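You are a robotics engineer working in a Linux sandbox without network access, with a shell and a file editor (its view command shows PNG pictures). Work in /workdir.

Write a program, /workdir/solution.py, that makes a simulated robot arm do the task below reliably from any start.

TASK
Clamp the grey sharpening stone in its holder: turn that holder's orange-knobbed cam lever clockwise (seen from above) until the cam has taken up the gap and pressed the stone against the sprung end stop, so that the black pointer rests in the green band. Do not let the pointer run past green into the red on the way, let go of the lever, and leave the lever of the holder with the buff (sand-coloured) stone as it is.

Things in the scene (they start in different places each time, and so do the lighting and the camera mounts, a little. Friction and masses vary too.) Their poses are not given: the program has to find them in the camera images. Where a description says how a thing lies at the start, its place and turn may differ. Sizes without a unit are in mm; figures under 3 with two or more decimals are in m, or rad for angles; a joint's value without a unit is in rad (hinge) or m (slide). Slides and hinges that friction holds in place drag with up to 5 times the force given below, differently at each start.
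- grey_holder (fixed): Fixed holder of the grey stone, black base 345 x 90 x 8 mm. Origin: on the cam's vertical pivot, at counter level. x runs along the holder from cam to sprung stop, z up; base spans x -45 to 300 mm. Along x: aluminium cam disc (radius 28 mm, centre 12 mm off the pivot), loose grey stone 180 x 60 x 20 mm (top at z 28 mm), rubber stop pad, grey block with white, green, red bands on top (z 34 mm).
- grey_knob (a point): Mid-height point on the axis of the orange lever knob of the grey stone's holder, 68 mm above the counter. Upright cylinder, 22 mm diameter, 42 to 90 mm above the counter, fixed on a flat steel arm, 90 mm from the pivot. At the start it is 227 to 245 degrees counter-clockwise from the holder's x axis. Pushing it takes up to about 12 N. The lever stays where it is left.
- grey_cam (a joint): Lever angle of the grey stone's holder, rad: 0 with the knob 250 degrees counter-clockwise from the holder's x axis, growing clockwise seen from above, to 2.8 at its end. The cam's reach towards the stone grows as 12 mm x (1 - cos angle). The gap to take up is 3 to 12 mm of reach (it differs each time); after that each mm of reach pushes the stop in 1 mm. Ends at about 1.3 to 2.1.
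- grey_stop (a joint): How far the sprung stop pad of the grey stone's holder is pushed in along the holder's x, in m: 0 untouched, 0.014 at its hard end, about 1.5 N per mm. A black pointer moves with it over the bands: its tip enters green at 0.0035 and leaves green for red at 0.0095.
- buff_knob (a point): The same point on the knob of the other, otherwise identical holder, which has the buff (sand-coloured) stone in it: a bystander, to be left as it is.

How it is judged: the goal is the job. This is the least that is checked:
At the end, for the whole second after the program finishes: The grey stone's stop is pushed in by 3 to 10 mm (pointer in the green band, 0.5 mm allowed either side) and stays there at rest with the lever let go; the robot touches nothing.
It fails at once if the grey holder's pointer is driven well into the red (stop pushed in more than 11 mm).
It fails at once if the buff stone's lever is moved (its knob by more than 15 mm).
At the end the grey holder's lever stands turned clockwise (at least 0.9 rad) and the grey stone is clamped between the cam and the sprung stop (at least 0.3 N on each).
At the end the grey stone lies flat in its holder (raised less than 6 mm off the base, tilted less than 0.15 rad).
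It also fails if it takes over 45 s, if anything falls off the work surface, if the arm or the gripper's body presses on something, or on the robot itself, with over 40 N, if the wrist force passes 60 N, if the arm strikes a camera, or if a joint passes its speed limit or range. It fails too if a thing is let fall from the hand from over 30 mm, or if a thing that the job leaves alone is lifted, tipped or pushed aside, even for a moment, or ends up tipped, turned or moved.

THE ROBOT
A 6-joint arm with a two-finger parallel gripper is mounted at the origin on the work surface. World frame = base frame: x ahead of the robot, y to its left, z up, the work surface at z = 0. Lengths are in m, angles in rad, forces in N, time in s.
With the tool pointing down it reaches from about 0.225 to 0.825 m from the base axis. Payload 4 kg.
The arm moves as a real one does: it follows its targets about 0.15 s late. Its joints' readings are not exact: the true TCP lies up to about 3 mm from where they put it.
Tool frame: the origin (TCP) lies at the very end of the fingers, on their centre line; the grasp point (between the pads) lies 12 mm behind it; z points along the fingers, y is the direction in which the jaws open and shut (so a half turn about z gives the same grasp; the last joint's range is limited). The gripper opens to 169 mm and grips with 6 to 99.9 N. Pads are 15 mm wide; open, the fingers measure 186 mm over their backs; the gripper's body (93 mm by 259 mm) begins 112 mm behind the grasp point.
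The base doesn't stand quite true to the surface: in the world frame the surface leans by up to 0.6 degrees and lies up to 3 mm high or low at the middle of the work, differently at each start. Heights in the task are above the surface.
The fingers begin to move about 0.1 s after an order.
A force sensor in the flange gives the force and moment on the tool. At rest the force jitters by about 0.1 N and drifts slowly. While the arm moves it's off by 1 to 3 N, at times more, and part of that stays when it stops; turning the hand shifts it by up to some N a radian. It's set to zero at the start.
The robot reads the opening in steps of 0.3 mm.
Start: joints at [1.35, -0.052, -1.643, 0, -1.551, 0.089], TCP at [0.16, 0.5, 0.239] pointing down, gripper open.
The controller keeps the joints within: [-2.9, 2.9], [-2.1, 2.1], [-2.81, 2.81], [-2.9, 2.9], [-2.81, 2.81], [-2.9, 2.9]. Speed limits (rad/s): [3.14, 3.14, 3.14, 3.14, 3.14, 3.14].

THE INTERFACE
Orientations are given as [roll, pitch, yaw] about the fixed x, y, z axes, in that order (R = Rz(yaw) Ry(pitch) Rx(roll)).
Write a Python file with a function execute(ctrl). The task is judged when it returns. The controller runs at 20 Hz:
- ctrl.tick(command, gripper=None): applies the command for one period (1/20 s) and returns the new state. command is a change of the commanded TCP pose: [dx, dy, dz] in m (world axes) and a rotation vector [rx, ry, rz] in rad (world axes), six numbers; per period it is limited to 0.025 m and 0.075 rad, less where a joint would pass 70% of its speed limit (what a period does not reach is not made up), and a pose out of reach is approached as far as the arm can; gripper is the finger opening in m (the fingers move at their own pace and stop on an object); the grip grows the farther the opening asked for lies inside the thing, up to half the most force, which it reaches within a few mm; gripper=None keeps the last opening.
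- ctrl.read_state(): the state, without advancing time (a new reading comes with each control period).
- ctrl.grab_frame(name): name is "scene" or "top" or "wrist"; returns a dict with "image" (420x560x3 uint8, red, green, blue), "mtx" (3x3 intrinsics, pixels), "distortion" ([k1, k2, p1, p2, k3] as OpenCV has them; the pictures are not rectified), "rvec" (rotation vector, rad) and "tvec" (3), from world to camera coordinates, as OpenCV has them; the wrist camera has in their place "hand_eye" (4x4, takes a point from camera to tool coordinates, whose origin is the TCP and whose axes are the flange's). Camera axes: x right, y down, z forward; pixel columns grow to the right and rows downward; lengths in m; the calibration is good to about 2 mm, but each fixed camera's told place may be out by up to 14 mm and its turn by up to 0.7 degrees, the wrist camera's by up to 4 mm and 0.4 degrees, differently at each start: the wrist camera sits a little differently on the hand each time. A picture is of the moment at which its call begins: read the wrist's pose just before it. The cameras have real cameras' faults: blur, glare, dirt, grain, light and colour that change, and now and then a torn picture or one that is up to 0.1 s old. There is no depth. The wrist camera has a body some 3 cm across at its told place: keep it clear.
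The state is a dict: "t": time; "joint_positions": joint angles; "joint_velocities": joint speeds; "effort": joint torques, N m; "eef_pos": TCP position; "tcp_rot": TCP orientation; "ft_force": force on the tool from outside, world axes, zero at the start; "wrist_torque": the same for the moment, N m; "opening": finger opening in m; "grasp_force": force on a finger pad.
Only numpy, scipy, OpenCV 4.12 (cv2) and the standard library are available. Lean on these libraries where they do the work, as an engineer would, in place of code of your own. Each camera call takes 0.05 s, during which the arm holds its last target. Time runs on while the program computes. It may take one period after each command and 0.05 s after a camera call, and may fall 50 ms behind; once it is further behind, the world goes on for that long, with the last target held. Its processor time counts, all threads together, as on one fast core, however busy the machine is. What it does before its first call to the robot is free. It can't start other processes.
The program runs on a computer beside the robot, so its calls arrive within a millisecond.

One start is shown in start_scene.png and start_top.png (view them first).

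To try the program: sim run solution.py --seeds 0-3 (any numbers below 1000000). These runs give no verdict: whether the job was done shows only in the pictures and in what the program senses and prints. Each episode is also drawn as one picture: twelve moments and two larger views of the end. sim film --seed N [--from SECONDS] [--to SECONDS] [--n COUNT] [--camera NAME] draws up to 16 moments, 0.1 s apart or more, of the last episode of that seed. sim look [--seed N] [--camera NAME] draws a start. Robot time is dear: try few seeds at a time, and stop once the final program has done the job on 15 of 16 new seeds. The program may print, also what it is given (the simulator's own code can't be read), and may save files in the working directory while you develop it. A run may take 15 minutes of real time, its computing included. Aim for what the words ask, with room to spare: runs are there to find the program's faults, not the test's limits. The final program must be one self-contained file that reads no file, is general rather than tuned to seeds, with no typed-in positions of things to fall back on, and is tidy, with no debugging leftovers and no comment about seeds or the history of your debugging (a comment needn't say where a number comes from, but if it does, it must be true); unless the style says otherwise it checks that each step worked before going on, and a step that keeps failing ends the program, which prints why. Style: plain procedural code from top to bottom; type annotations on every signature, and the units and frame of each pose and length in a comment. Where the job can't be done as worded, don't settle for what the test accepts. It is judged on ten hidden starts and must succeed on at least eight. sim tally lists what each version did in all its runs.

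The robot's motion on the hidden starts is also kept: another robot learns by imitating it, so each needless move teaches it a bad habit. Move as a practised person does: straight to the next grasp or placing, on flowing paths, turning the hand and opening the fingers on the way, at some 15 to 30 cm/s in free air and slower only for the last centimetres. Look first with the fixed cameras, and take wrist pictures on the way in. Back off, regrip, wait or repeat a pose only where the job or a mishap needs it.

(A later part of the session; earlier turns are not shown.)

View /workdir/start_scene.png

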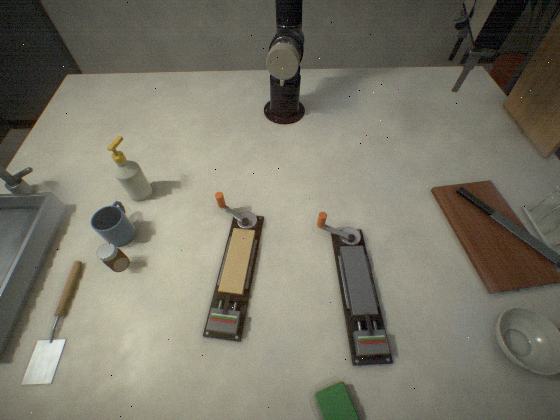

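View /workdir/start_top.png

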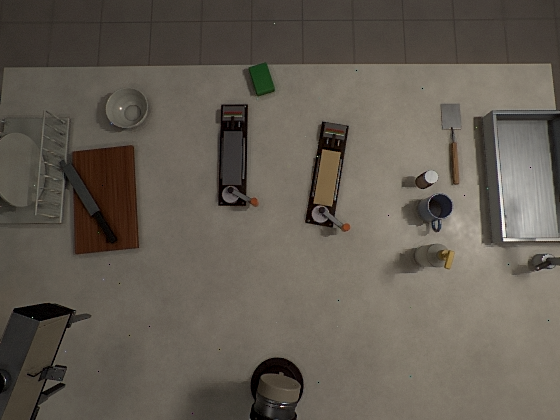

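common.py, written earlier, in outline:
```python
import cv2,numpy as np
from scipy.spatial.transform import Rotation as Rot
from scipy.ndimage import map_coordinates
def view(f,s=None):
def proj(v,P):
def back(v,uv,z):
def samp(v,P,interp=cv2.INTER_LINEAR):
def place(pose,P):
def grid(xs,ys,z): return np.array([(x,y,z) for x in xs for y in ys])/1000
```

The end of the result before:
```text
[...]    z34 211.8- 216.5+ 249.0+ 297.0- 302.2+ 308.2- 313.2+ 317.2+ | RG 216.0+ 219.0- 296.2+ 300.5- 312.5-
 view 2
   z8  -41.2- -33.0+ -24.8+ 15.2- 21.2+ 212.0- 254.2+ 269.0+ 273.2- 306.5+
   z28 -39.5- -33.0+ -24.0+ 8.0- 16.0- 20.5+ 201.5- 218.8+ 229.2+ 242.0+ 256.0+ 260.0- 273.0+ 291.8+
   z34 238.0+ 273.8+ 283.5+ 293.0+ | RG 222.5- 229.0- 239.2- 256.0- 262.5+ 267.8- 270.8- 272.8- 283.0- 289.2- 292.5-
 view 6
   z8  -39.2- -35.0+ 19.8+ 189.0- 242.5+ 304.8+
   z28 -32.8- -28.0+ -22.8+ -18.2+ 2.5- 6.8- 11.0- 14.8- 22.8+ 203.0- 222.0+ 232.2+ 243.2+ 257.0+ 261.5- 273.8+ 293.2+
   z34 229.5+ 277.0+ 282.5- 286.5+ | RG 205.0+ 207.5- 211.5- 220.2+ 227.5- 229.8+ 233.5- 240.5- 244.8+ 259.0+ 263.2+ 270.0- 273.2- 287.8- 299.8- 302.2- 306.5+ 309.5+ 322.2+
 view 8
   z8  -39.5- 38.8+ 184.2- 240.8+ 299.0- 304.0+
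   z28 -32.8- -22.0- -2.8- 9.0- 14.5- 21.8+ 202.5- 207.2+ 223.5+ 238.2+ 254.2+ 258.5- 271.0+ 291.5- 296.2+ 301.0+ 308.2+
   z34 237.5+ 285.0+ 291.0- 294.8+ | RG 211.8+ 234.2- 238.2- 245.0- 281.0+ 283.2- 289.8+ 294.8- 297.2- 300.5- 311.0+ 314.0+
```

```bash
cd /workdir; cat > v5.py <<'E'
import pickle,glob
from common import *
rows=[]
for p in sorted(glob.glob('d/g_*')):
    s,fr=pickle.load(open(p,'rb'));f=fr['wrist'][0];v=view(f,s)
    im=f['image'][205:295,150:410,::-1].astype('f4');im=np.clip(im/np.percentile(im,99),0,1)*255
    im=cv2.resize(im.astype('u1'),None,fx=3.5,fy=3.5,interpolation=cv2.INTER_CUBIC)
    T=np.linalg.inv(f['hand_eye']);w=dict(R=T[:3,:3],t=T[:3,3],K=f['mtx'],D=f['distortion'])
    for u in proj(w,np.array([[a,b*s['opening']/2,0] for a in(-.0075,.0075) for b in(-1,1)])):
        cv2.circle(im,tuple(((u-[150,205]+.5)*3.5).astype(int).tolist()),2,(0,0,255),-1)
    rows.append(im)
    O=[];Dd=[]
    for n in('top','scene'):
        v=view(fr[n][0]);i=cv2.GaussianBlur(v['img'],(5,5),0).astype('f4');y=(np.minimum(i[...,0],i[...,1])-i[...,2])/(i.sum(-1)+60)
        m=np.zeros_like(y)
        if n=='top':m[220:330,380:520]=1
        else:m[110:200,40:170]=1
        b=(y*m>0.65*(y*m).max());ys,xs=np.nonzero(b);k=ys<=ys.min()+3 if n=='scene' else ys>0
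        u=[xs[k].mean(),ys[k].mean()];o=-v['R'].T@v['t'];d=back(v,u,0)[0]-o;O.append(o);Dd.append(d)
    a=np.linalg.lstsq(np.c_[Dd[0],-Dd[1]],O[1]-O[0],rcond=None)[0];print((O[0]+a[0]*Dd[0]).round(3),(O[1]+a[1]*Dd[1]).round(3))
cv2.imwrite('m.png',np.vstack([np.hstack(rows[i:i+2]) for i in range(0,8,2)]))
E
python3 v5.py; for s in $(seq 10 33); do sim look --seed $s >/dev/null; done; python3 -c "
import cv2,numpy as np,glob,os
F=sorted(glob.glob('pics/look_*'),key=os.path.getmtime)[-24:]
I=[cv2.imread(f)[120:,50:490] for f in F]
cv2.imwrite('m2.png',np.vstack([np.hstack(I[i:i+4]) for i in range(0,24,4)]))"
```

View /workdir/m.png

View /workdir/m2.png

```text
[ 0.345 -0.58   0.207] [ 0.34  -0.564  0.199]
[ 0.335 -0.467  0.191] [ 0.342 -0.493  0.202]
[ 0.325 -0.572  0.208] [ 0.322 -0.564  0.204]
[ 0.321 -0.575  0.236] [ 0.323 -0.581  0.239]
[ 0.312 -0.489  0.207] [ 0.31  -0.481  0.203]
[ 0.325 -0.537  0.192] [ 0.336 -0.567  0.206]
[ 0.324 -0.516  0.225] [ 0.331 -0.535  0.235]
[ 0.392 -0.571  0.228] [ 0.39  -0.565  0.225]
```

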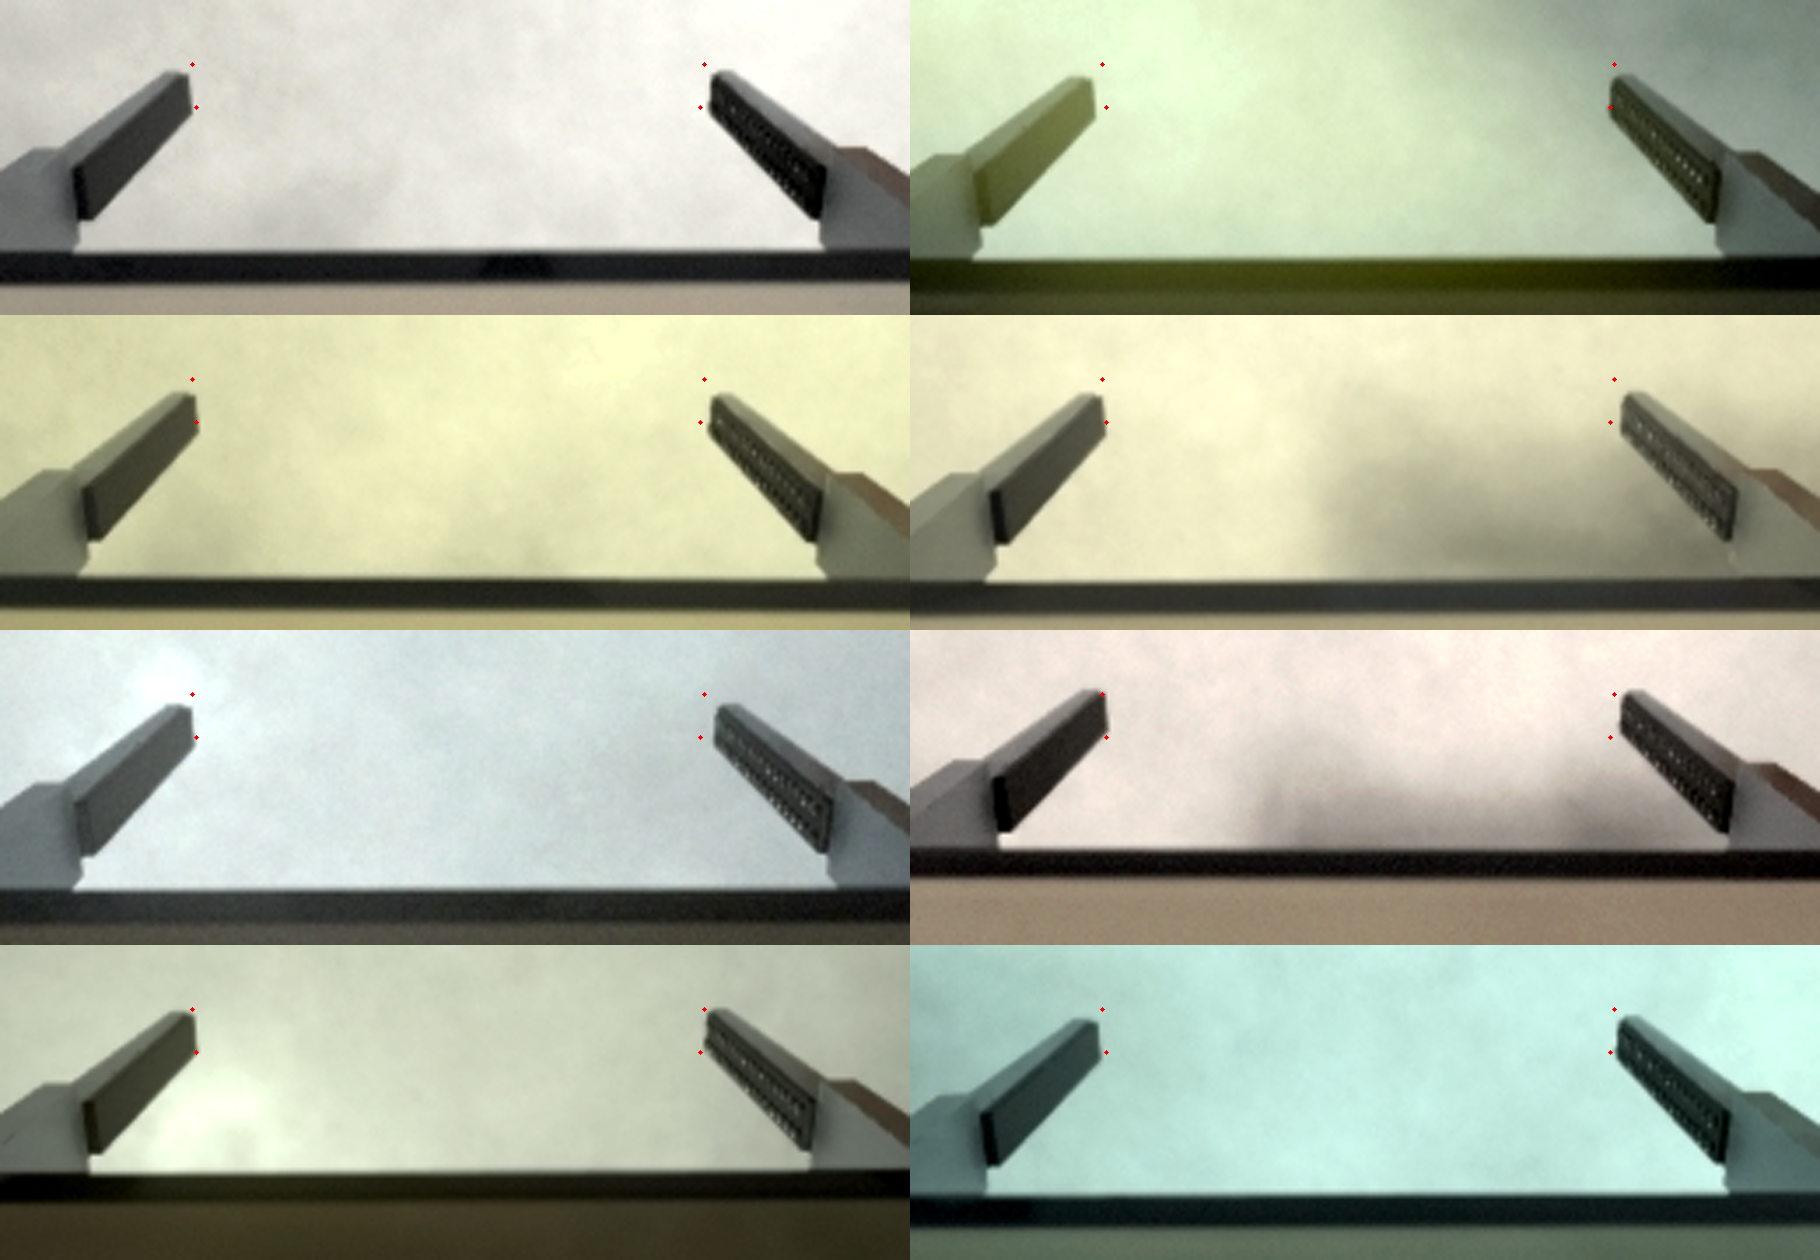

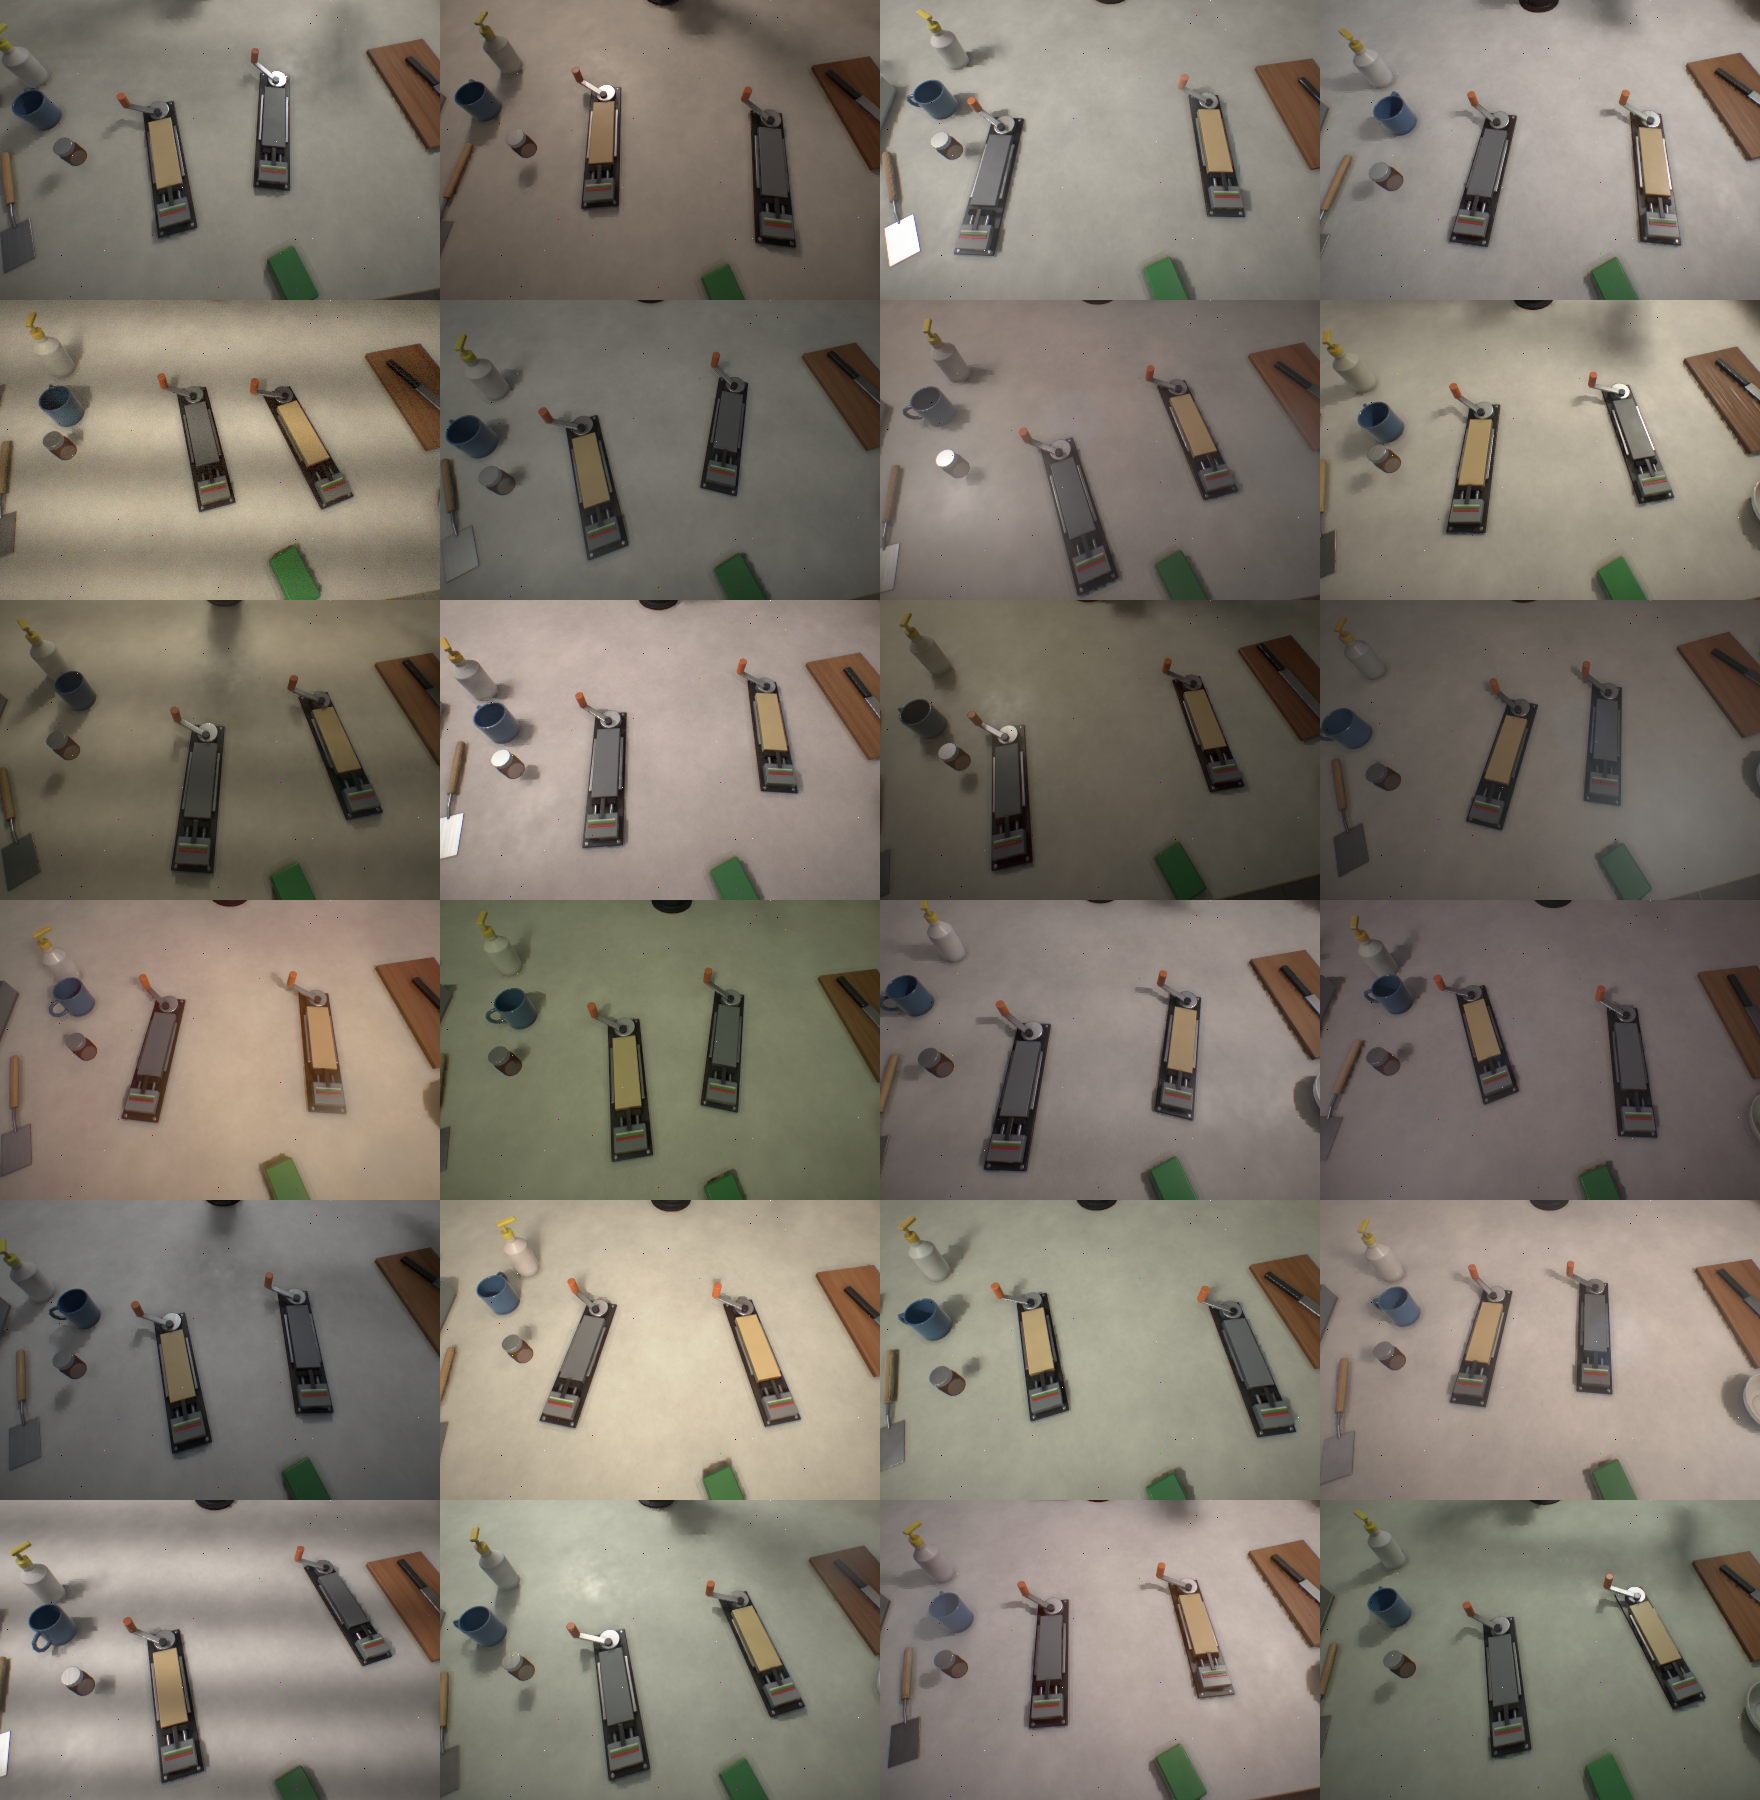

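```bash
cd /workdir; cat > solution.py <<'E'
"""Clamp the grey sharpening stone by turning its holder's cam lever.

The fixed cameras find the grey stone's holder. Wrist pictures on the way in give its pivot, lever
angle and gap. The hand takes the knob and swings it about the pivot while the fixed cameras watch
the pointer, then lets go.

Lengths are in m, angles in rad and times in s unless a comment says otherwise. Frames:
  world:  the robot's base frame, z up from the counter.
  holder: origin on the cam's pivot at counter level, x towards the sprung stop, z up.
  scale:  the holder's axes, moved along x so that the pointer's tip lies at x = the stop's travel.
A "holder" is an array: pivot X, Y (world), YAW of its x axis (world), CAM (lever angle, clockwise),
GAP (cam reach to take up), STONE (x of the stone's near end, holder), LIFT (z of its origin, world).
A "hand" is an array: TCP x, y, z and the yaw of the tool's x axis (world), fingers pointing down.
"""
from typing import Any, NamedTuple

import cv2
import numpy as np
from scipy import ndimage, optimize, special
from scipy.spatial.transform import Rotation

X, Y, YAW, CAM, GAP, STONE, LIFT = range(7)

# The holder (m and rad, holder frame).
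BASE_NEAR, BASE_FAR, BASE_HALF, BASE_TOP = -0.045, 0.300, 0.045, 0.008
STONE_LENGTH, STONE_TOP = 0.180, 0.028
CAM_RADIUS, CAM_OFFSET = 0.028, 0.012
LEVER_LENGTH, LEVER_ZERO = 0.090, np.radians(250)
CAM_START, CAM_LIMIT = (0.0, 0.5), 2.5        # lever angles searched at the start; never passed
KNOB_RADIUS, KNOB_MIDDLE, KNOB_TOP = 0.011, 0.068, 0.090
GAP_RANGE = (0.003, 0.012)
SCALE_ORIGIN = 0.2420                         # x of the scale frame when the gap is zero
SCALE_TOP, POINTER_TOP = 0.034, 0.037

# The bands and the stop's travel (m, scale frame).
BAND_EDGES = np.array([-0.0005, 0.0035, 0.0095, 0.016])   # grey | white | green | red | grey
BAND_HALF = 0.030
STOP_AIM, STOP_TOLERANCE = 0.0065, 0.0015

# The hand (m; heights are those of the TCP, world frame).
GRASP_HEIGHT, CLEAR_HEIGHT = 0.064, 0.125
OPEN, GRIP = 0.056, 0.0205                    # finger openings
PERIOD = 0.05                                 # s
TRAVEL_SPEED, DESCENT_SPEED = 0.30, 0.15      # m/s
TURN_SPEED, WATCH_SPEED = 1.3, 0.55           # rad/s of the lever: free, and with the pointer moving
TURN_ACCELERATION = 3.0                       # rad/s^2
FORCE_LIMIT = 40.0                            # N at the wrist

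# Weights of red, green and blue that bring out each kind of edge.
BRIGHT = np.array([1, 1, 1], np.float32) / 3
ORANGE = np.array([1, -0.5, -0.5], np.float32)
RED = np.array([1, -1, 0], np.float32)


class StepFailed(Exception):
    """A step did not work; the message says why."""


class View(NamedTuple):
    """A picture with its camera model."""
    image: np.ndarray        # RGB, scaled so that the counter is about (1, 1, 1)
    rotation: np.ndarray     # world to camera
    translation: np.ndarray  # m, world to camera
    matrix: np.ndarray       # pixels
    distortion: np.ndarray


# ---------------------------------------------------------------- geometry

def to_world(pose: np.ndarray, points: np.ndarray) -> np.ndarray:
    """Take points (m) from the frame at pose (x, y, yaw; world) to the world frame."""
    cos, sin = np.cos(pose[YAW]), np.sin(pose[YAW])
    return points @ np.array([[cos, sin, 0], [-sin, cos, 0], [0, 0, 1]]) + [pose[X], pose[Y], 0]


def wrap(angle: float) -> float:
    """The same angle within -pi..pi."""
    return (angle + np.pi) % (2 * np.pi) - np.pi


def reach(cam: float) -> float:
    """The cam's reach towards the stone (m) at a lever angle."""
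    return CAM_OFFSET * (1 - np.cos(cam))


def cam_for(wanted: float) -> float:
    """The lever angle that gives the wanted reach (m)."""
    return float(np.arccos(np.clip(1 - wanted / CAM_OFFSET, np.cos(CAM_LIMIT), 1)))


def hand_on_knob(holder: np.ndarray, cam: float) -> np.ndarray:
    """The hand on the knob at a lever angle: jaws across the lever, camera over the pivot."""
    bearing = holder[YAW] + LEVER_ZERO - cam   # of the knob from the pivot, world
    return np.array([holder[X] + LEVER_LENGTH * np.cos(bearing),
                     holder[Y] + LEVER_LENGTH * np.sin(bearing), GRASP_HEIGHT, bearing - np.pi])


def cam_at(holder: np.ndarray, position: np.ndarray) -> float:
    """The lever angle that puts the knob at a position (m, world)."""
    bearing = np.arctan2(position[1] - holder[Y], position[0] - holder[X])
    return wrap(holder[YAW] + LEVER_ZERO - bearing)


# ---------------------------------------------------------------- pictures

def take_view(ctrl: Any, camera: str) -> View:
    """Take a picture and work out where the camera stood."""
    state = ctrl.read_state()
    frame = ctrl.grab_frame(camera)
    if camera == "wrist":
        tool = np.eye(4)                       # tool to world
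        tool[:3, :3] = Rotation.from_euler("xyz", state["tcp_rot"]).as_matrix()
        tool[:3, 3] = state["eef_pos"]
        extrinsic = np.linalg.inv(tool @ frame["hand_eye"])
        rotation, translation = extrinsic[:3, :3], extrinsic[:3, 3]
    else:
        rotation, translation = Rotation.from_rotvec(frame["rvec"]).as_matrix(), frame["tvec"]
    counter = np.median(frame["image"][80:270:6, 120:440:6].reshape(-1, 3), axis=0)
    image = frame["image"].astype(np.float32) / np.maximum(counter, 5).astype(np.float32)
    return View(image, rotation, np.asarray(translation), frame["mtx"], frame["distortion"])


def project(view: View, points: np.ndarray) -> np.ndarray:
    """Pixel positions of points (m, world)."""
    pixels, _ = cv2.projectPoints(points.reshape(-1, 3), cv2.Rodrigues(view.rotation)[0],
                                  view.translation, view.matrix, view.distortion)
    return pixels.reshape(points.shape[:-1] + (2,))


def plan(view: View, pose: np.ndarray, xs: np.ndarray, ys: np.ndarray, z: float) -> np.ndarray:
    """Redraw a view on an even grid at height z: columns xs, rows ys (m, in the frame at pose)."""
    corners = to_world(pose, np.array([[xs[1], ys[0], z], [xs[0], ys[1], z], [xs[0], ys[0], z]]))
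    right, down, origin = corners @ view.rotation.T + view.translation
    to_camera = np.column_stack([right - origin, down - origin, origin])
    maps = cv2.initUndistortRectifyMap(view.matrix, view.distortion, np.linalg.inv(to_camera),
                                       np.eye(3), (len(xs), len(ys)), cv2.CV_32FC1)
    return cv2.remap(view.image, *maps, cv2.INTER_CUBIC, borderMode=cv2.BORDER_REPLICATE)


# ---------------------------------------------------------------- finding the holders

def knob_candidates(view: View, pose: np.ndarray, radius: float, count: int) -> np.ndarray:
    """The most knob-like orange spots (m, world) within a square about pose."""
    step = 0.002
    axis = np.arange(-radius, radius, step)
    orange = plan(view, pose, axis, axis, KNOB_MIDDLE) @ ORANGE
    spot = cv2.GaussianBlur(orange, (0, 0), 3) - cv2.GaussianBlur(orange, (0, 0), 7)
    rows, columns = np.nonzero(spot == cv2.dilate(spot, np.ones((15, 15), np.uint8)))
    best = np.argsort(-spot[rows, columns])[:count]
    return to_world(pose, np.column_stack([axis[columns[best]], axis[rows[best]], 0 * best]))


def holder_at_knob(view: View, knob: np.ndarray, yaws: np.ndarray) -> tuple[float, np.ndarray]:
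    """The holder whose black base fits best beside a knob (m, world), and its contrast (0..1)."""
    step = 0.003
    axis = np.arange(-0.42, 0.42, step)
    bright = plan(view, np.array([knob[0], knob[1], 0.0]), axis, axis, BASE_TOP / 2) @ BRIGHT
    along, across = np.linspace(BASE_NEAR + 0.01, BASE_FAR - 0.01, 20), np.linspace(-0.03, 0.03, 4)
    # Outline points and outward normals as complex numbers (m, holder frame).
    outline = np.concatenate([along + 1j * BASE_HALF, along - 1j * BASE_HALF,
                              BASE_NEAR + 1j * across, BASE_FAR + 1j * across])
    outward = np.repeat([1j, -1j, -1, 1], [len(along), len(along), len(across), len(across)])
    yaw, cam = (grid.ravel() for grid in np.meshgrid(yaws, np.linspace(*CAM_START, 11)))
    pivot = -LEVER_LENGTH * np.exp(1j * (yaw + LEVER_ZERO - cam))   # from the knob, world axes
    sides = []
    for offset in (0.007, -0.005):
        points = pivot[:, None] + np.exp(1j * yaw)[:, None] * (outline + offset * outward)
        columns, rows = (((part - axis[0]) / step).astype(np.float32)
                         for part in (points.real, points.imag))
        sides.append(cv2.remap(bright, columns, rows, cv2.INTER_LINEAR))
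    contrast = np.mean((sides[0] - sides[1]) / (sides[0] + sides[1] + 0.1), axis=1)
    best = int(np.argmax(contrast))
    return float(contrast[best]), np.array([
        knob[0] + pivot[best].real, knob[1] + pivot[best].imag, yaw[best], cam[best],
        np.mean(GAP_RANGE), CAM_RADIUS - CAM_OFFSET + reach(cam[best]), 0.0])


def stone_buffness(view: View, holder: np.ndarray) -> float:
    """How much redder than blue the stone is, against the counter beside it: about 0 for grey."""
    ys = np.linspace(-0.08, 0.08, 33)
    patch = plan(view, holder, np.linspace(0.05, 0.18, 27), ys, STONE_TOP)
    stone = np.median(patch[np.abs(ys) < 0.017], axis=(0, 1))
    counter = np.median(patch[np.abs(ys) > 0.062], axis=(0, 1))
    colour = stone / np.maximum(counter, 0.05)
    return float((colour[0] - colour[2]) / max(colour.sum(), 0.05))


def find_grey_holder(ctrl: Any) -> np.ndarray:
    """Find the grey stone's holder roughly, with the fixed cameras."""
    ahead = np.array([0.5, 0.0, 0.0])          # middle of the arm's reach, world
    yaws = np.radians(np.arange(-180, 180, 2.0))
    for camera in ("top", "scene") * 3:
        view = take_view(ctrl, camera)
        found = [holder_at_knob(view, knob, yaws) for knob in knob_candidates(view, ahead, 0.5, 6)]
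        grey = [(contrast, holder) for contrast, holder in found
                if contrast > 0.25 and stone_buffness(view, holder) < 0.07]
        if grey:
            return max(grey, key=lambda item: item[0])[1]
    raise StepFailed("the fixed cameras show no holder with a grey stone")


# ---------------------------------------------------------------- measuring the holder from above

def holder_edges(holder: np.ndarray) -> tuple[np.ndarray, np.ndarray, np.ndarray]:
    """Points (m, world) on the holder's edges, their normals (world) and the part each is of.

    Along its normal, each edge rises in the colour of its part.
    """
    rim = np.exp(1j * np.radians(np.linspace(30, 190, 7)))
    round_knob = np.exp(1j * (LEVER_ZERO - holder[CAM] + np.radians(np.linspace(-90, 90, 7))))
    disc = -CAM_OFFSET * np.exp(-1j * holder[CAM])
    knob = LEVER_LENGTH * np.exp(1j * (LEVER_ZERO - holder[CAM]))
    along = np.linspace(0.0, 0.21, 8)
    across = 1j * np.array([-0.024, -0.018, 0.018, 0.024])
    # Part, points and normals as complex numbers (m, holder frame), height.
    edges = [("base", along + 1j * BASE_HALF, 1j, BASE_TOP),
             ("base", along - 1j * BASE_HALF, -1j, BASE_TOP),
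             ("base", BASE_NEAR + 1j * np.array([-0.018, -0.01, 0.02, 0.028]), -1, BASE_TOP),
             ("disc", disc + (CAM_RADIUS - 0.001) * rim, -rim, STONE_TOP),
             ("knob", knob + KNOB_RADIUS * round_knob, -round_knob, KNOB_TOP),
             ("near", holder[STONE] + across, 1, STONE_TOP),
             ("far", holder[STONE] + STONE_LENGTH + across, -1, STONE_TOP),
             ("band", SCALE_ORIGIN + holder[GAP] + BAND_EDGES[2] + 0.8 * across, 1, SCALE_TOP)]
    sizes = [len(edge[1]) for edge in edges]
    points = np.concatenate([edge[1] for edge in edges])
    heights = np.repeat([edge[3] for edge in edges], sizes) + holder[LIFT]
    normals = np.concatenate([edge[2] + 0 * edge[1] for edge in edges]) * np.exp(1j * holder[YAW])
    return (to_world(holder, np.column_stack([points.real, points.imag, heights])),
            np.column_stack([normals.real, normals.imag, 0 * heights]),
            np.repeat([edge[0] for edge in edges], sizes))


def locate_edges(view: View, holder: np.ndarray, search: float) -> tuple[np.ndarray, np.ndarray]:
    """Where each edge is seen (m, world), looking up to search (m) off, and whether it is."""
    points, normals, parts = holder_edges(holder)
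    step = 0.0005
    offsets = np.arange(-0.016, 0.016 + step / 2, step)
    pixel = project(view, points)
    normal = (project(view, points + step * normals) - pixel) / step      # pixels per m
    tangent = (project(view, points + step * np.cross([0, 0, 1], normals)) - pixel) / step
    profiles = 0
    for side in (-0.002, 0.0, 0.002):
        grid = (pixel + side * tangent)[:, None] + offsets[:, None] * normal[:, None]
        profiles += cv2.remap(view.image, grid.astype(np.float32), None, cv2.INTER_CUBIC,
                              borderMode=cv2.BORDER_REPLICATE) / 3
    colours = np.array([{"knob": ORANGE, "band": RED}.get(part, BRIGHT) for part in parts])
    slope = ndimage.gaussian_filter1d(np.einsum("noc,nc->no", profiles, colours), 2.0, order=1)
    limit = np.where(np.isin(parts, ("far", "band")), 2 * search, search)
    peak = np.argmax(np.where(np.abs(offsets) <= limit[:, None], slope, -np.inf)[:, 1:-1], axis=1) + 1
    before, top, after = (slope[np.arange(len(peak)), peak + shift] for shift in (-1, 0, 1))
    shift = offsets[peak] + step * (after - before) / np.maximum(4 * top - 2 * (before + after), 1e-9)
    inside = np.all((pixel > 6) & (pixel < np.array(view.image.shape[1::-1]) - 6), axis=1)
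    seen = inside & (top > 0.006) & (top >= np.maximum(before, after))
    return points + np.where(seen, shift, 0)[:, None] * normals, seen


def edge_misfit(holder: np.ndarray, eye: np.ndarray, found: np.ndarray) -> np.ndarray:
    """How far (m) the rays from eye through the found points (world) pass the holder's edges."""
    points, normals, _ = holder_edges(holder)
    hits = eye + (found - eye) * (points[:, 2:] - eye[2]) / (found[:, 2:] - eye[2])
    return np.sum((hits - points) * normals, axis=1)


def fit_holder(view: View, guess: np.ndarray) -> np.ndarray | None:
    """Fit the holder to a wrist picture; None if it does not fit, GAP is NaN if out of sight.

    LIFT takes up every error of height, so that the stone's length sets the scale.
    """
    eye = -view.rotation.T @ view.translation  # the camera's place, world
    spread = np.array([0.02, 0.02, 0.1, 0.3, 0.02, 0.02, 0.02])   # how far the guess may be out
    noise = 0.0006                             # m, of an edge's place
    holder = guess
    for search in (0.007, 0.003):
        found, seen = locate_edges(view, holder, search)
        holder = optimize.least_squares(
            lambda trial: np.append(edge_misfit(trial, eye, found)[seen] / noise, (trial - guess) / spread),
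            holder, x_scale=spread, loss="soft_l1", max_nfev=7).x
    parts = holder_edges(holder)[2]
    good = parts[seen & (np.abs(edge_misfit(holder, eye, found)) < 0.0015)].tolist()
    if good.count("knob") < 4 or good.count("base") + good.count("disc") < 14:
        return None
    if min(good.count(part) for part in ("near", "far", "band")) < 2:
        holder[GAP] = np.nan
    return holder


def measure_holder(view: View, rough: np.ndarray) -> np.ndarray | None:
    """Measure the holder in a wrist picture, starting from a rough estimate of it."""
    knob = knob_candidates(view, hand_on_knob(rough, rough[CAM])[[0, 1, 3]], 0.05, 1)[0]
    _, guess = holder_at_knob(view, knob, rough[YAW] + np.radians(np.arange(-8, 8.1, 1.0)))
    holder = fit_holder(view, guess)
    return holder if holder is not None and stone_buffness(view, holder) < 0.07 else None


# ---------------------------------------------------------------- reading the pointer

def band_shares(xs: np.ndarray, edges: np.ndarray, blur: float) -> np.ndarray:
    """The share that each stretch between edges has in a blurred picture at xs (all in m)."""
    past = special.ndtr((xs[:, None] - edges) / blur)
    return -np.diff(past, axis=1, prepend=1, append=0)


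def read_pointer(view: View, holder: np.ndarray) -> float | None:
    """The stop's travel (m) that the pointer shows, or None if it is not clearly seen."""
    # Find the green and red bands near where they should be.
    step = 0.001
    scale = to_world(holder, np.array([SCALE_ORIGIN + holder[GAP], 0, 0]))   # origin, world
    scale[YAW] = holder[YAW]
    xs, ys = np.arange(-0.010, 0.0261, step), np.arange(-0.038, 0.0381, step)
    pattern = np.outer(band_shares(ys, np.array([-BAND_HALF, BAND_HALF]), 0.0015)[:, 1],
                       band_shares(xs, BAND_EDGES, 0.0015) @ [0, 0, -0.5, 1, 0]).astype(np.float32)
    axis = np.arange(-0.08, 0.0801, step)
    match = cv2.matchTemplate(plan(view, scale, axis, axis, SCALE_TOP) @ RED, pattern, cv2.TM_CCOEFF_NORMED)
    _, likeness, _, (column, row) = cv2.minMaxLoc(match)
    if likeness < 0.6:
        return None
    scale[:2] = to_world(scale, np.array([axis[column] - xs[0], axis[row] - ys[0], 0]))[:2]

    # Fit the bands beside the pointer, then the tip that hides them along the middle.
    xs = np.arange(-0.008, 0.024, step / 2)
    patch = plan(view, scale, xs, ys, SCALE_TOP)
    beside = patch[(np.abs(ys) > 0.0095) & (np.abs(ys) < 0.0245)].mean(axis=0)
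    middle = patch[np.abs(ys) < 0.0025].mean(axis=0)

    def band_misfit(shift_blur: np.ndarray) -> np.ndarray:
        shares = band_shares(xs - shift_blur[0], BAND_EDGES, shift_blur[1])
        return (shares @ np.linalg.lstsq(shares, beside, rcond=None)[0] - beside).ravel()

    shift, blur = optimize.least_squares(band_misfit, [0, 0.0015], x_scale=step, max_nfev=8,
                                         bounds=([-0.003, 0.0006], [0.003, 0.003])).x
    xs = xs - shift
    shares = band_shares(xs, BAND_EDGES, blur)
    colours = np.linalg.lstsq(shares, beside, rcond=None)[0]
    black = middle[xs < -0.004].mean(axis=0)
    tips = np.arange(-0.003, 0.0151, 0.0001)
    errors = [np.mean((band_shares(xs, np.append(tip, np.maximum(BAND_EDGES, tip)), blur)
                       @ np.vstack([black, colours]) - middle) ** 2) for tip in tips]
    contrast = float((beside[xs < -0.004].mean(axis=0) - black) @ BRIGHT)
    if contrast < 0.05 or np.sqrt(min(errors)) > 0.4 * contrast:
        return None

    # The pointer stands above the bands, so a camera behind its tip sees that too far on.
    sight = scale - [0, 0, scale[YAW] - SCALE_TOP] + view.rotation.T @ view.translation
    slant = (sight[0] * np.cos(holder[YAW]) + sight[1] * np.sin(holder[YAW])) / -sight[2]
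    return float(tips[np.argmin(errors)] - max(slant, 0) * (POINTER_TOP - SCALE_TOP))


def pointer_at_rest(ctrl: Any, holder: np.ndarray) -> float | None:
    """The stop's travel (m) once two readings agree, or None if the cameras give no such pair."""
    readings: list[float] = []
    for camera in ("scene",) * 4 + ("top",) * 4:
        reading = read_pointer(take_view(ctrl, camera), holder)
        if reading is None:
            continue
        for earlier in readings:
            if abs(reading - earlier) < 0.001:
                return (reading + earlier) / 2
        readings.append(reading)
    return None


# ---------------------------------------------------------------- moving

def command(ctrl: Any, hand: np.ndarray, goal: np.ndarray, opening: float) -> dict:
    """Command one period towards goal, keep hand as the commanded pose, and return the state."""
    change = np.append(goal[:3] - hand[:3], wrap(goal[3] - hand[3]))
    change /= max(1.0, np.linalg.norm(change[:3]) / 0.024, abs(change[3]) / 0.072)
    hand += change
    return ctrl.tick([*change[:3], 0.0, 0.0, change[3]], gripper=opening)


def check_force(state: dict, doing: str) -> None:
    """End the job if the wrist meets far more force than the lever takes."""
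    force = np.linalg.norm(state["ft_force"])
    if force > FORCE_LIMIT:
        raise StepFailed(f"{force:.0f} N at the wrist while {doing}")


def progress(time: float, cruise: float, ramp_up: float, ramp_down: float) -> float:
    """The share done of a move that would take cruise at full speed and has smooth ramps (all s)."""
    def covered(since: float, ramp: float) -> float:
        share = np.clip(since / ramp, 0, 1)
        return ramp * (share ** 3 - share ** 4 / 2) + max(since - ramp, 0)

    braking = cruise + (ramp_up - ramp_down) / 2
    return (covered(time, ramp_up) - covered(time - braking, ramp_down)) / cruise


def approach(ctrl: Any, hand: np.ndarray, holder: np.ndarray) -> np.ndarray:
    """Sweep over to the knob and down around it; return the holder as measured on the way in."""
    start = hand.copy()
    aim = hand_on_knob(holder, holder[CAM])
    aim[3] = start[3] + wrap(aim[3] - start[3])
    travel = max(np.linalg.norm(aim[:2] - start[:2]) / TRAVEL_SPEED, abs(aim[3] - start[3]), 0.8)
    descent = max((start[2] - GRASP_HEIGHT) / DESCENT_SPEED, 0.9)
    descent_start = travel + 0.15
    fits: list[np.ndarray] = []
    clock, last_picture, misses = 0.0, -1.0, 0
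    state = ctrl.read_state()
    while clock < descent_start + descent + 0.8:
        before = state["t"]
        if clock > travel + 0.45 and state["eef_pos"][2] > KNOB_TOP + 0.015 and before > last_picture + 0.14:
            last_picture = before
            fit = measure_holder(take_view(ctrl, "wrist"), holder)
            if fit is None:
                misses += 1
            else:
                fits.append(fit)
                gaps = [item[GAP] for item in fits if np.isfinite(item[GAP])] or [GAP_RANGE[0]]
                holder = np.median(fits[-3:], axis=0)
                holder[GAP] = np.median(gaps)
        correction = hand_on_knob(holder, holder[CAM]) - aim
        aim += 0.3 * np.append(correction[:3], wrap(correction[3]))
        goal = start + (aim - start) * progress(clock + PERIOD, travel, 0.6, 0.8)
        goal[2] = start[2] + (aim[2] - start[2]) * progress(clock + PERIOD - descent_start, descent, 0.7, 0.9)
        waiting = len(fits) < 2 and goal[2] < CLEAR_HEIGHT
        if waiting:
            if misses > 10:
                raise StepFailed("the wrist camera does not show the grey stone's holder")
            goal[2] = hand[2]
        state = command(ctrl, hand, goal, OPEN)
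        check_force(state, "reaching for the knob")
        if not waiting:
            clock += min(state["t"] - before, 2 * PERIOD)
    return holder


def holds_knob(state: dict) -> bool:
    """Whether the fingers press on something as thick as the knob."""
    return state["grasp_force"] > 2.0 and abs(state["opening"] - 2 * KNOB_RADIUS) < 0.004


def grip_knob(ctrl: Any, hand: np.ndarray) -> None:
    """Close the fingers lightly on the knob."""
    for _ in range(40):
        state = command(ctrl, hand, hand, GRIP)
        check_force(state, "gripping the knob")
        if holds_knob(state):
            return
    raise StepFailed(f"no knob between the fingers (opening {state['opening'] * 1000:.1f} mm)")


def swing_lever(ctrl: Any, hand: np.ndarray, holder: np.ndarray, gap: float) -> None:
    """Swing the knob until the cam has taken up the gap (m) and the pointer is mid-green.

    Pointer readings on the way refine the gap.
    """
    gaps = [gap]
    cam, speed = cam_at(holder, hand), 0.0     # commanded lever angle and its rate
    state = ctrl.read_state()
    last_picture = state["t"]
    direction = np.sign(cam_for(gap + STOP_AIM) - cam_at(holder, state["eef_pos"]))
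    deadline = state["t"] + 8.0
    while state["t"] < deadline:
        actual = cam_at(holder, state["eef_pos"])
        elapsed = PERIOD
        if reach(actual) > gap - 0.001 and state["t"] > last_picture + 0.19:
            last_picture, elapsed = state["t"], 2 * PERIOD
            reading = read_pointer(take_view(ctrl, "scene"), holder)
            if reading is not None and reading > 0.0015:
                gaps.append(reach(actual) - reading)
                gap = float(np.median(gaps))
        left = direction * (cam_for(gap + STOP_AIM) - cam)
        if left < 0.003:
            return
        free = max(cam_for(gap - 0.001) - cam, 0)
        speed = min(speed + TURN_ACCELERATION * elapsed, TURN_SPEED,
                    np.sqrt(WATCH_SPEED ** 2 + 2 * TURN_ACCELERATION * free),
                    np.sqrt(TURN_ACCELERATION * left))
        cam += direction * min(speed * elapsed, left)
        state = command(ctrl, hand, hand_on_knob(holder, cam), GRIP)
        check_force(state, "turning the lever")
        if state["opening"] < GRIP + 0.0003 and state["grasp_force"] < 1.0:
            raise StepFailed("the knob slipped out of the fingers")
    raise StepFailed("the lever did not come round in time")


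def clamp_stone(ctrl: Any, hand: np.ndarray, holder: np.ndarray) -> None:
    """Turn the lever until the pointer rests near the middle of the green band."""
    gap = float(np.clip(holder[GAP], *GAP_RANGE))
    for _ in range(4):
        swing_lever(ctrl, hand, holder, gap)
        for _ in range(3):
            state = command(ctrl, hand, hand, GRIP)
        stop = pointer_at_rest(ctrl, holder)
        if stop is None:
            raise StepFailed("the lever is turned as far as measured, but no camera shows the pointer")
        if abs(stop - STOP_AIM) < STOP_TOLERANCE:
            return
        gap = reach(cam_at(holder, hand)) - max(stop, 0.0)
    raise StepFailed(f"the pointer will not settle in mid-green (it shows {stop * 1000:.1f} mm)")


def let_go(ctrl: Any, hand: np.ndarray) -> None:
    """Open the fingers and lift them clear of the knob."""
    for _ in range(30):
        if command(ctrl, hand, hand, OPEN)["opening"] > 2 * KNOB_RADIUS + 0.008:
            break
    else:
        raise StepFailed("the fingers do not open")
    start = hand.copy()
    rise = np.array([0, 0, max(CLEAR_HEIGHT - start[2], 0), 0])
    for tick in range(1, 20):
        command(ctrl, hand, start + rise * progress(tick * PERIOD, 0.4, 0.4, 0.4), OPEN)


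def execute(ctrl: Any) -> None:
    """Do the job; if a step fails, say why and leave the lever free."""
    state = ctrl.read_state()
    hand = np.append(state["eef_pos"], state["tcp_rot"][2])
    try:
        holder = find_grey_holder(ctrl)
        holder = approach(ctrl, hand, holder)
        try:
            grip_knob(ctrl, hand)
            clamp_stone(ctrl, hand, holder)
        finally:
            let_go(ctrl, hand)
        stop = pointer_at_rest(ctrl, holder)
        if stop is None:
            raise StepFailed("no camera shows the pointer after letting go")
        if not BAND_EDGES[1] < stop < BAND_EDGES[2]:
            raise StepFailed(f"the pointer left the green band on letting go ({stop * 1000:.1f} mm)")
        print(f"Clamped: the pointer shows {stop * 1000:.1f} mm, in the green band.")
    except StepFailed as failure:
        print(f"Stopped: {failure}.")
E
cat > off.py <<'E'
import pickle,glob,time,numpy as np,cv2
import solution as S
np.set_printoptions(precision=4,suppress=True,linewidth=170)
class C:
    def __init__(s,st,f): s.st,s.f=st,f
    def read_state(s): return s.st
    def grab_frame(s,n): return s.f
def V(n,s,f): return S.take_view(C(s,f),n)
yaws=np.radians(np.arange(-180,180,2.0))
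if __name__=='__main__':
  for p in sorted(glob.glob('d/g_*')):
    s,fr=pickle.load(open(p,'rb'));print(p)
    for n in('top','scene'):
        t=time.process_time();v=V(n,s,fr[n][0]);F=[S.holder_at_knob(v,k,yaws) for k in S.knob_candidates(v,np.array([.5,0,0]),.5,6)];t=time.process_time()-t
        print(' ',n,f'{t:.2f}s',' | '.join(f'{c:.2f} {S.stone_buffness(v,h):.3f}' for c,h in F))
        H=[h for c,h in sorted(F,key=lambda a:-a[0])[:2]]
        t=time.process_time();print('     ptr',[None if (r:=S.read_pointer(V(n,s,f),h)) is None else round(r*1e3,1) for h in H for f in fr[n]],(time.process_time()-t)/4)
  for p in sorted(glob.glob('d/s_*')):
    pose,log=pickle.load(open(p,'rb'));print(p)
    v=V(*log[0]);F=[S.holder_at_knob(v,k,yaws) for k in S.knob_candidates(v,np.array([.5,0,0]),.5,6)]
    h=min(F,key=lambda a:np.hypot(*(a[1][:2]-pose[:2])))[1];print(h)
    for i in range(2,6):
        t=time.process_time();v=V(*log[i]);k=S.knob_candidates(v,S.hand_on_knob(h,h[3])[[0,1,3]],.05,1)[0];_,g=S.holder_at_knob(v,k,h[2]+np.radians(np.arange(-8,8.1,1.0)));f=S.fit_holder(v,g);t=time.process_time()-t
        print(f'{t:.3f}',g,f,S.stone_buffness(v,g))
        if f is not None and i%2==0:
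            f[4]=np.nan_to_num(f[4],nan=.008);fo,se=S.locate_edges(v,f,.003);m=S.edge_misfit(f,-v.rotation.T@v.translation,fo)*1e3;P=S.holder_edges(f)[2]
            for q in dict.fromkeys(P):print('     ',q,np.where(se,m,np.nan)[P==q].round(1))
E
python3 off.py
```

```text
d/g_1799219509.734.pkl
  top 0.06s 0.41 0.112 | 0.58 -0.034 | 0.14 0.015 | 0.13 -0.037 | 0.13 -0.060 | 0.10 0.096
     ptr [-0.9, -1.0, -0.4, -0.4] 0.013643120000000009
  scene 0.05s 0.37 0.104 | 0.37 -0.030 | 0.37 -0.028 | 0.31 0.103 | 0.08 0.022 | 0.13 -0.056
     ptr [-0.4, -0.4, -0.3, -0.3] 0.012850877499999969
d/g_1799219509.749.pkl
  top 0.05s 0.63 -0.023 | 0.64 0.140 | 0.06 -0.008 | 0.12 0.020 | 0.13 -0.072 | 0.11 0.001
     ptr [0.3, 0.4, 0.4, 0.4] 0.013253892499999975
  scene 0.05s 0.30 -0.024 | 0.27 0.105 | 0.26 0.105 | 0.08 -0.000 | 0.10 -0.058 | 0.07 -0.000
     ptr [0.4, 0.4, -0.3, -0.3] 0.014222647500000019
d/g_1799219509.786.pkl
  top 0.05s 0.58 -0.023 | 0.67 0.162 | 0.13 0.006 | 0.24 0.010 | 0.17 -0.057 | 0.12 0.162
     ptr [-0.3, -0.3, -0.1, -0.6] 0.012653877500000021
  scene 0.04s 0.31 0.000 | 0.27 0.120 | 0.20 0.120 | 0.30 0.001 | 0.09 -0.005 | 0.06 0.001
     ptr [-0.3, -0.3, -0.3, -0.3] 0.013012197499999989
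d/g_1799219510.517.pkl
  top 0.05s 0.58 0.129 | 0.49 -0.044 | 0.09 0.011 | 0.13 0.020 | 0.11 0.129 | 0.19 -0.061
     ptr [-0.0, 0.1, 0.4, 0.4] 0.013466439999999968
  scene 0.04s 0.24 0.104 | 0.25 -0.029 | 0.24 -0.029 | 0.10 -0.002 | 0.12 0.024 | 0.09 -0.061
     ptr [-0.2, -0.3, -0.2, -0.3] 0.013192919999999997
d/g_1799219513.543.pkl
  top 0.04s 0.66 -0.020 | 0.63 0.158 | 0.32 -0.002 | 0.50 0.002 | 0.22 -0.066 | 0.08 0.005
     ptr [0.4, 0.4, 0.7, 0.9] 0.012929517500000043
  scene 0.04s 0.27 0.111 | 0.30 -0.025 | 0.08 0.020 | 0.06 0.001 | 0.08 -0.018 | 0.07 0.103
     ptr [-0.2, -0.3, -0.1, -0.1] 0.01299655249999998
d/g_1799219513.579.pkl
  top 0.05s 0.53 0.125 | 0.59 -0.033 | 0.13 -0.060 | 0.10 0.022 | 0.10 -0.000 | 0.16 0.016
     ptr [0.4, 0.4, 0.1, 0.2] 0.012514685000000081
  scene 0.05s 0.30 0.089 | 0.32 -0.025 | 0.35 -0.022 | 0.31 0.088 | 0.06 -0.001 | 0.10 -0.021
     ptr [-0.3, -0.2, -0.3, -0.2] 0.013112765000000026
d/g_1799219513.730.pkl
  top 0.05s 0.64 0.134 | 0.65 -0.018 | 0.15 0.002 | 0.14 0.012 | 0.10 -0.001 | 0.13 -0.048
     ptr [0.8, 0.8, 0.9, 0.9] 0.012698600000000004
  scene 0.04s 0.23 0.097 | 0.31 -0.035 | 0.29 0.100 | 0.08 -0.049 | 0.08 0.003 | 0.10 -0.000
     ptr [-0.2, -0.2, -0.4, -0.4] 0.012399284999999982
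d/g_1799219514.922.pkl
  top 0.04s 0.48 0.137 | 0.64 -0.025 | 0.12 -0.028 | 0.12 -0.027 | 0.11 -0.009 | 0.20 0.264
     ptr [-0.8, -0.8, 0.5, 0.6] 0.013004627499999977
  scene 0.05s 0.29 0.119 | 0.37 -0.036 | 0.37 -0.036 | 0.36 0.119 | 0.10 0.000 | 0.09 -0.035
     ptr [-0.3, -0.4, -0.4, -0.4] 0.012384492499999955
d/s_0.519_0.175.pkl
[ 0.5218  0.1751 -0.1047  0.4     0.0075  0.0169  0.    ]
0.021 [ 0.4992  0.17   -0.1047  0.3     0.0075  0.0165  0.    ] [ 0.5045  0.1732 -0.1213  0.2904  0.0092  0.0178  0.0032] -0.03849250450730324
      base [-0.8 -1.1 -0.7 -0.1 -0.4 -0.2 -0.2 -0.2  0.3  0.9 -0.1  0.1 -0.2 -0.5 -0.4 -0.5 -0.3 -0.3 -0.  -0.1]
      disc [-0.1 -0.2 -0.7 -0.9 -1.  -0.8 -0.6]
      knob [0.9 0.  0.3 0.5 0.1 0.1 0.6]
      near [-0.1 -0.4 -0.3 -0.2]
      far [-0.1 -0.2 -0.2 -0.2]
      band [-0.  -0.1  0.1  0.1]
0.022 [ 0.4992  0.17   -0.1047  0.3     0.0075  0.0165  0.    ] [ 0.5044  0.1733 -0.1227  0.288   0.009   0.0178  0.0034] -0.03774000704288483
0.021 [ 0.4977  0.1687 -0.1047  0.3     0.0075  0.0165  0.    ] [ 0.5043  0.1733 -0.1243  0.285   0.009   0.0176  0.0036] -0.030684813857078552
      base [-1.4 -1.3 -0.5 -0.6 -0.4 -0.3 -0.1 -0.1  0.9  0.2 -0.3 -0.3 -0.1 -0.7 -0.6  nan -0.6 -0.4 -0.2  0. ]
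      disc [ 0.  -0.1 -0.7 -0.6 -0.7 -0.6 -0.3]
      knob [ 0.8  0.3  0.1 -0.1  0.1  0.3  0.4]
      near [-0.4 -0.3 -0.2 -0.4]
      far [-0.2 -0.3 -0.3 -0.3]
      band [-0.  -0.   0.   0.1]
0.021 [ 0.4977  0.1687 -0.1047  0.3     0.0075  0.0165  0.    ] [ 0.5043  0.1734 -0.1236  0.2859  0.0091  0.0177  0.0035] -0.031161746010184288
d/s_0.557_-0.155.pkl
[ 0.5545 -0.1561  0.2793  0.3     0.0075  0.0165  0.    ]
0.017 [ 0.5462 -0.1636  0.2967  0.35    0.0075  0.0167  0.    ] [ 0.5496 -0.1595  0.2958  0.3554  0.0076  0.0191  0.003 ] 0.11743377894163132
      base [-1.  -0.6 -0.2 -0.3 -0.2 -0.2 -0.3 -0.   0.1  0.1  0.  -0.3  0.2 -0.3 -0.1 -0.6 -0.3 -0.5 -0.3 -0.2]
      disc [-1.  -1.3 -1.5 -1.8 -1.6 -1.  -0.8]
      knob [ 0.5  0.4  0.  -0.3 -0.8 -0.2  0.2]
      near [-1.3 -1.5 -1.1 -1.3]
      far [-1.1 -1.  -1.1 -1. ]
      band [-0.2 -0.2 -0.1 -0. ]
0.020 [ 0.5462 -0.1636  0.2967  0.35    0.0075  0.0167  0.    ] [ 0.5496 -0.1595  0.2955  0.3552  0.0076  0.0191  0.0031] 0.11840740591287613
0.020 [ 0.5413 -0.1638  0.2967  0.3     0.0075  0.0165  0.    ] [ 0.5492 -0.1599  0.2961  0.3512     nan  0.0165  0.0024] 0.11791439354419708
      base [-0.6 -0.2 -0.2 -0.1 -0.  -0.2  0.   0.1  0.1  0.4  0.3 -0.2 -0.4 -0.2 -0.2 -0.  -1.  -0.7 -0.7 -0.8]
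      disc [-1.6 -1.7 -2.  -1.9 -1.4 -0.7 -0.3]
      knob [ 0.5 -0.1 -0.4 -0.6 -0.5 -0.2  0.3]
      near [1.6 1.7 1.9 1.8]
      far [-4.6 -4.7 -4.8 -4.8]
      band [0.8 0.8 0.9 0.9]
0.021 [ 0.5413 -0.1638  0.2967  0.3     0.0075  0.0165  0.    ] [ 0.5484 -0.16    0.2954  0.3422     nan  0.0142  0.002 ] 0.11794117838144302
d/s_0.624_-0.283.pkl
[ 0.6187 -0.2847  0.1047  0.2     0.0075  0.0162  0.    ]
0.017 [ 0.6213 -0.306   0.1047  0.15    0.0075  0.0161  0.    ] [ 0.6299 -0.3041  0.0957  0.23    0.0069  0.0176 -0.0007] -0.04074908792972565
      base [-1.3 -1.2 -0.9 -0.8 -0.5 -0.4 -0.2 -0.2  0.3  0.2  0.4  0.1 -0.3 -0.4 -0.7 -0.9  0.2  0.2  0.1  0.3]
      disc [-0.3  0.1  0.  -0.7 -2.1 -1.2 -1. ]
      knob [1.2 0.1 0.9 0.5 0.6 0.4 1.4]
      near [-0.4 -0.2 -1.3 -1.5]
      far [-0.6 -0.5 -0.4 -0.3]
      band [ 0.3  0.3 -0.  -0.1]
0.018 [ 0.6213 -0.306   0.1047  0.15    0.0075  0.0161  0.    ] [ 0.6297 -0.3043  0.0966  0.2263  0.006   0.0169  0.0009] -0.04083959013223648
0.019 [ 0.6236 -0.307   0.1047  0.2     0.0075  0.0162  0.    ] [ 0.6295 -0.3043  0.0958  0.2204  0.0074  0.0186 -0.0008] -0.04167909175157547
      base [-1.  -0.9 -0.8 -0.5 -0.4 -0.2 -0.1  0.1  0.4  0.7  0.4  0.2 -0.1 -0.4 -0.4 -0.7 -0.4 -0.3 -0.3 -0.2]
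      disc [-0.6 -0.2 -0.3 -1.  -1.9 -1.  -0.4]
      knob [-0.1  0.  -0.1 -0.2  1.7  nan  nan]
      near [-1.  -1.  -1.6 -1.8]
      far [-0.2 -0.1  0.1  0.1]
      band [0.3 0.3 0.1 0.1]
0.019 [ 0.6236 -0.307   0.1047  0.2     0.0075  0.0162  0.    ] [ 0.6295 -0.3044  0.0963  0.2218  0.0073  0.0186 -0.0008] -0.04170864447951317
```

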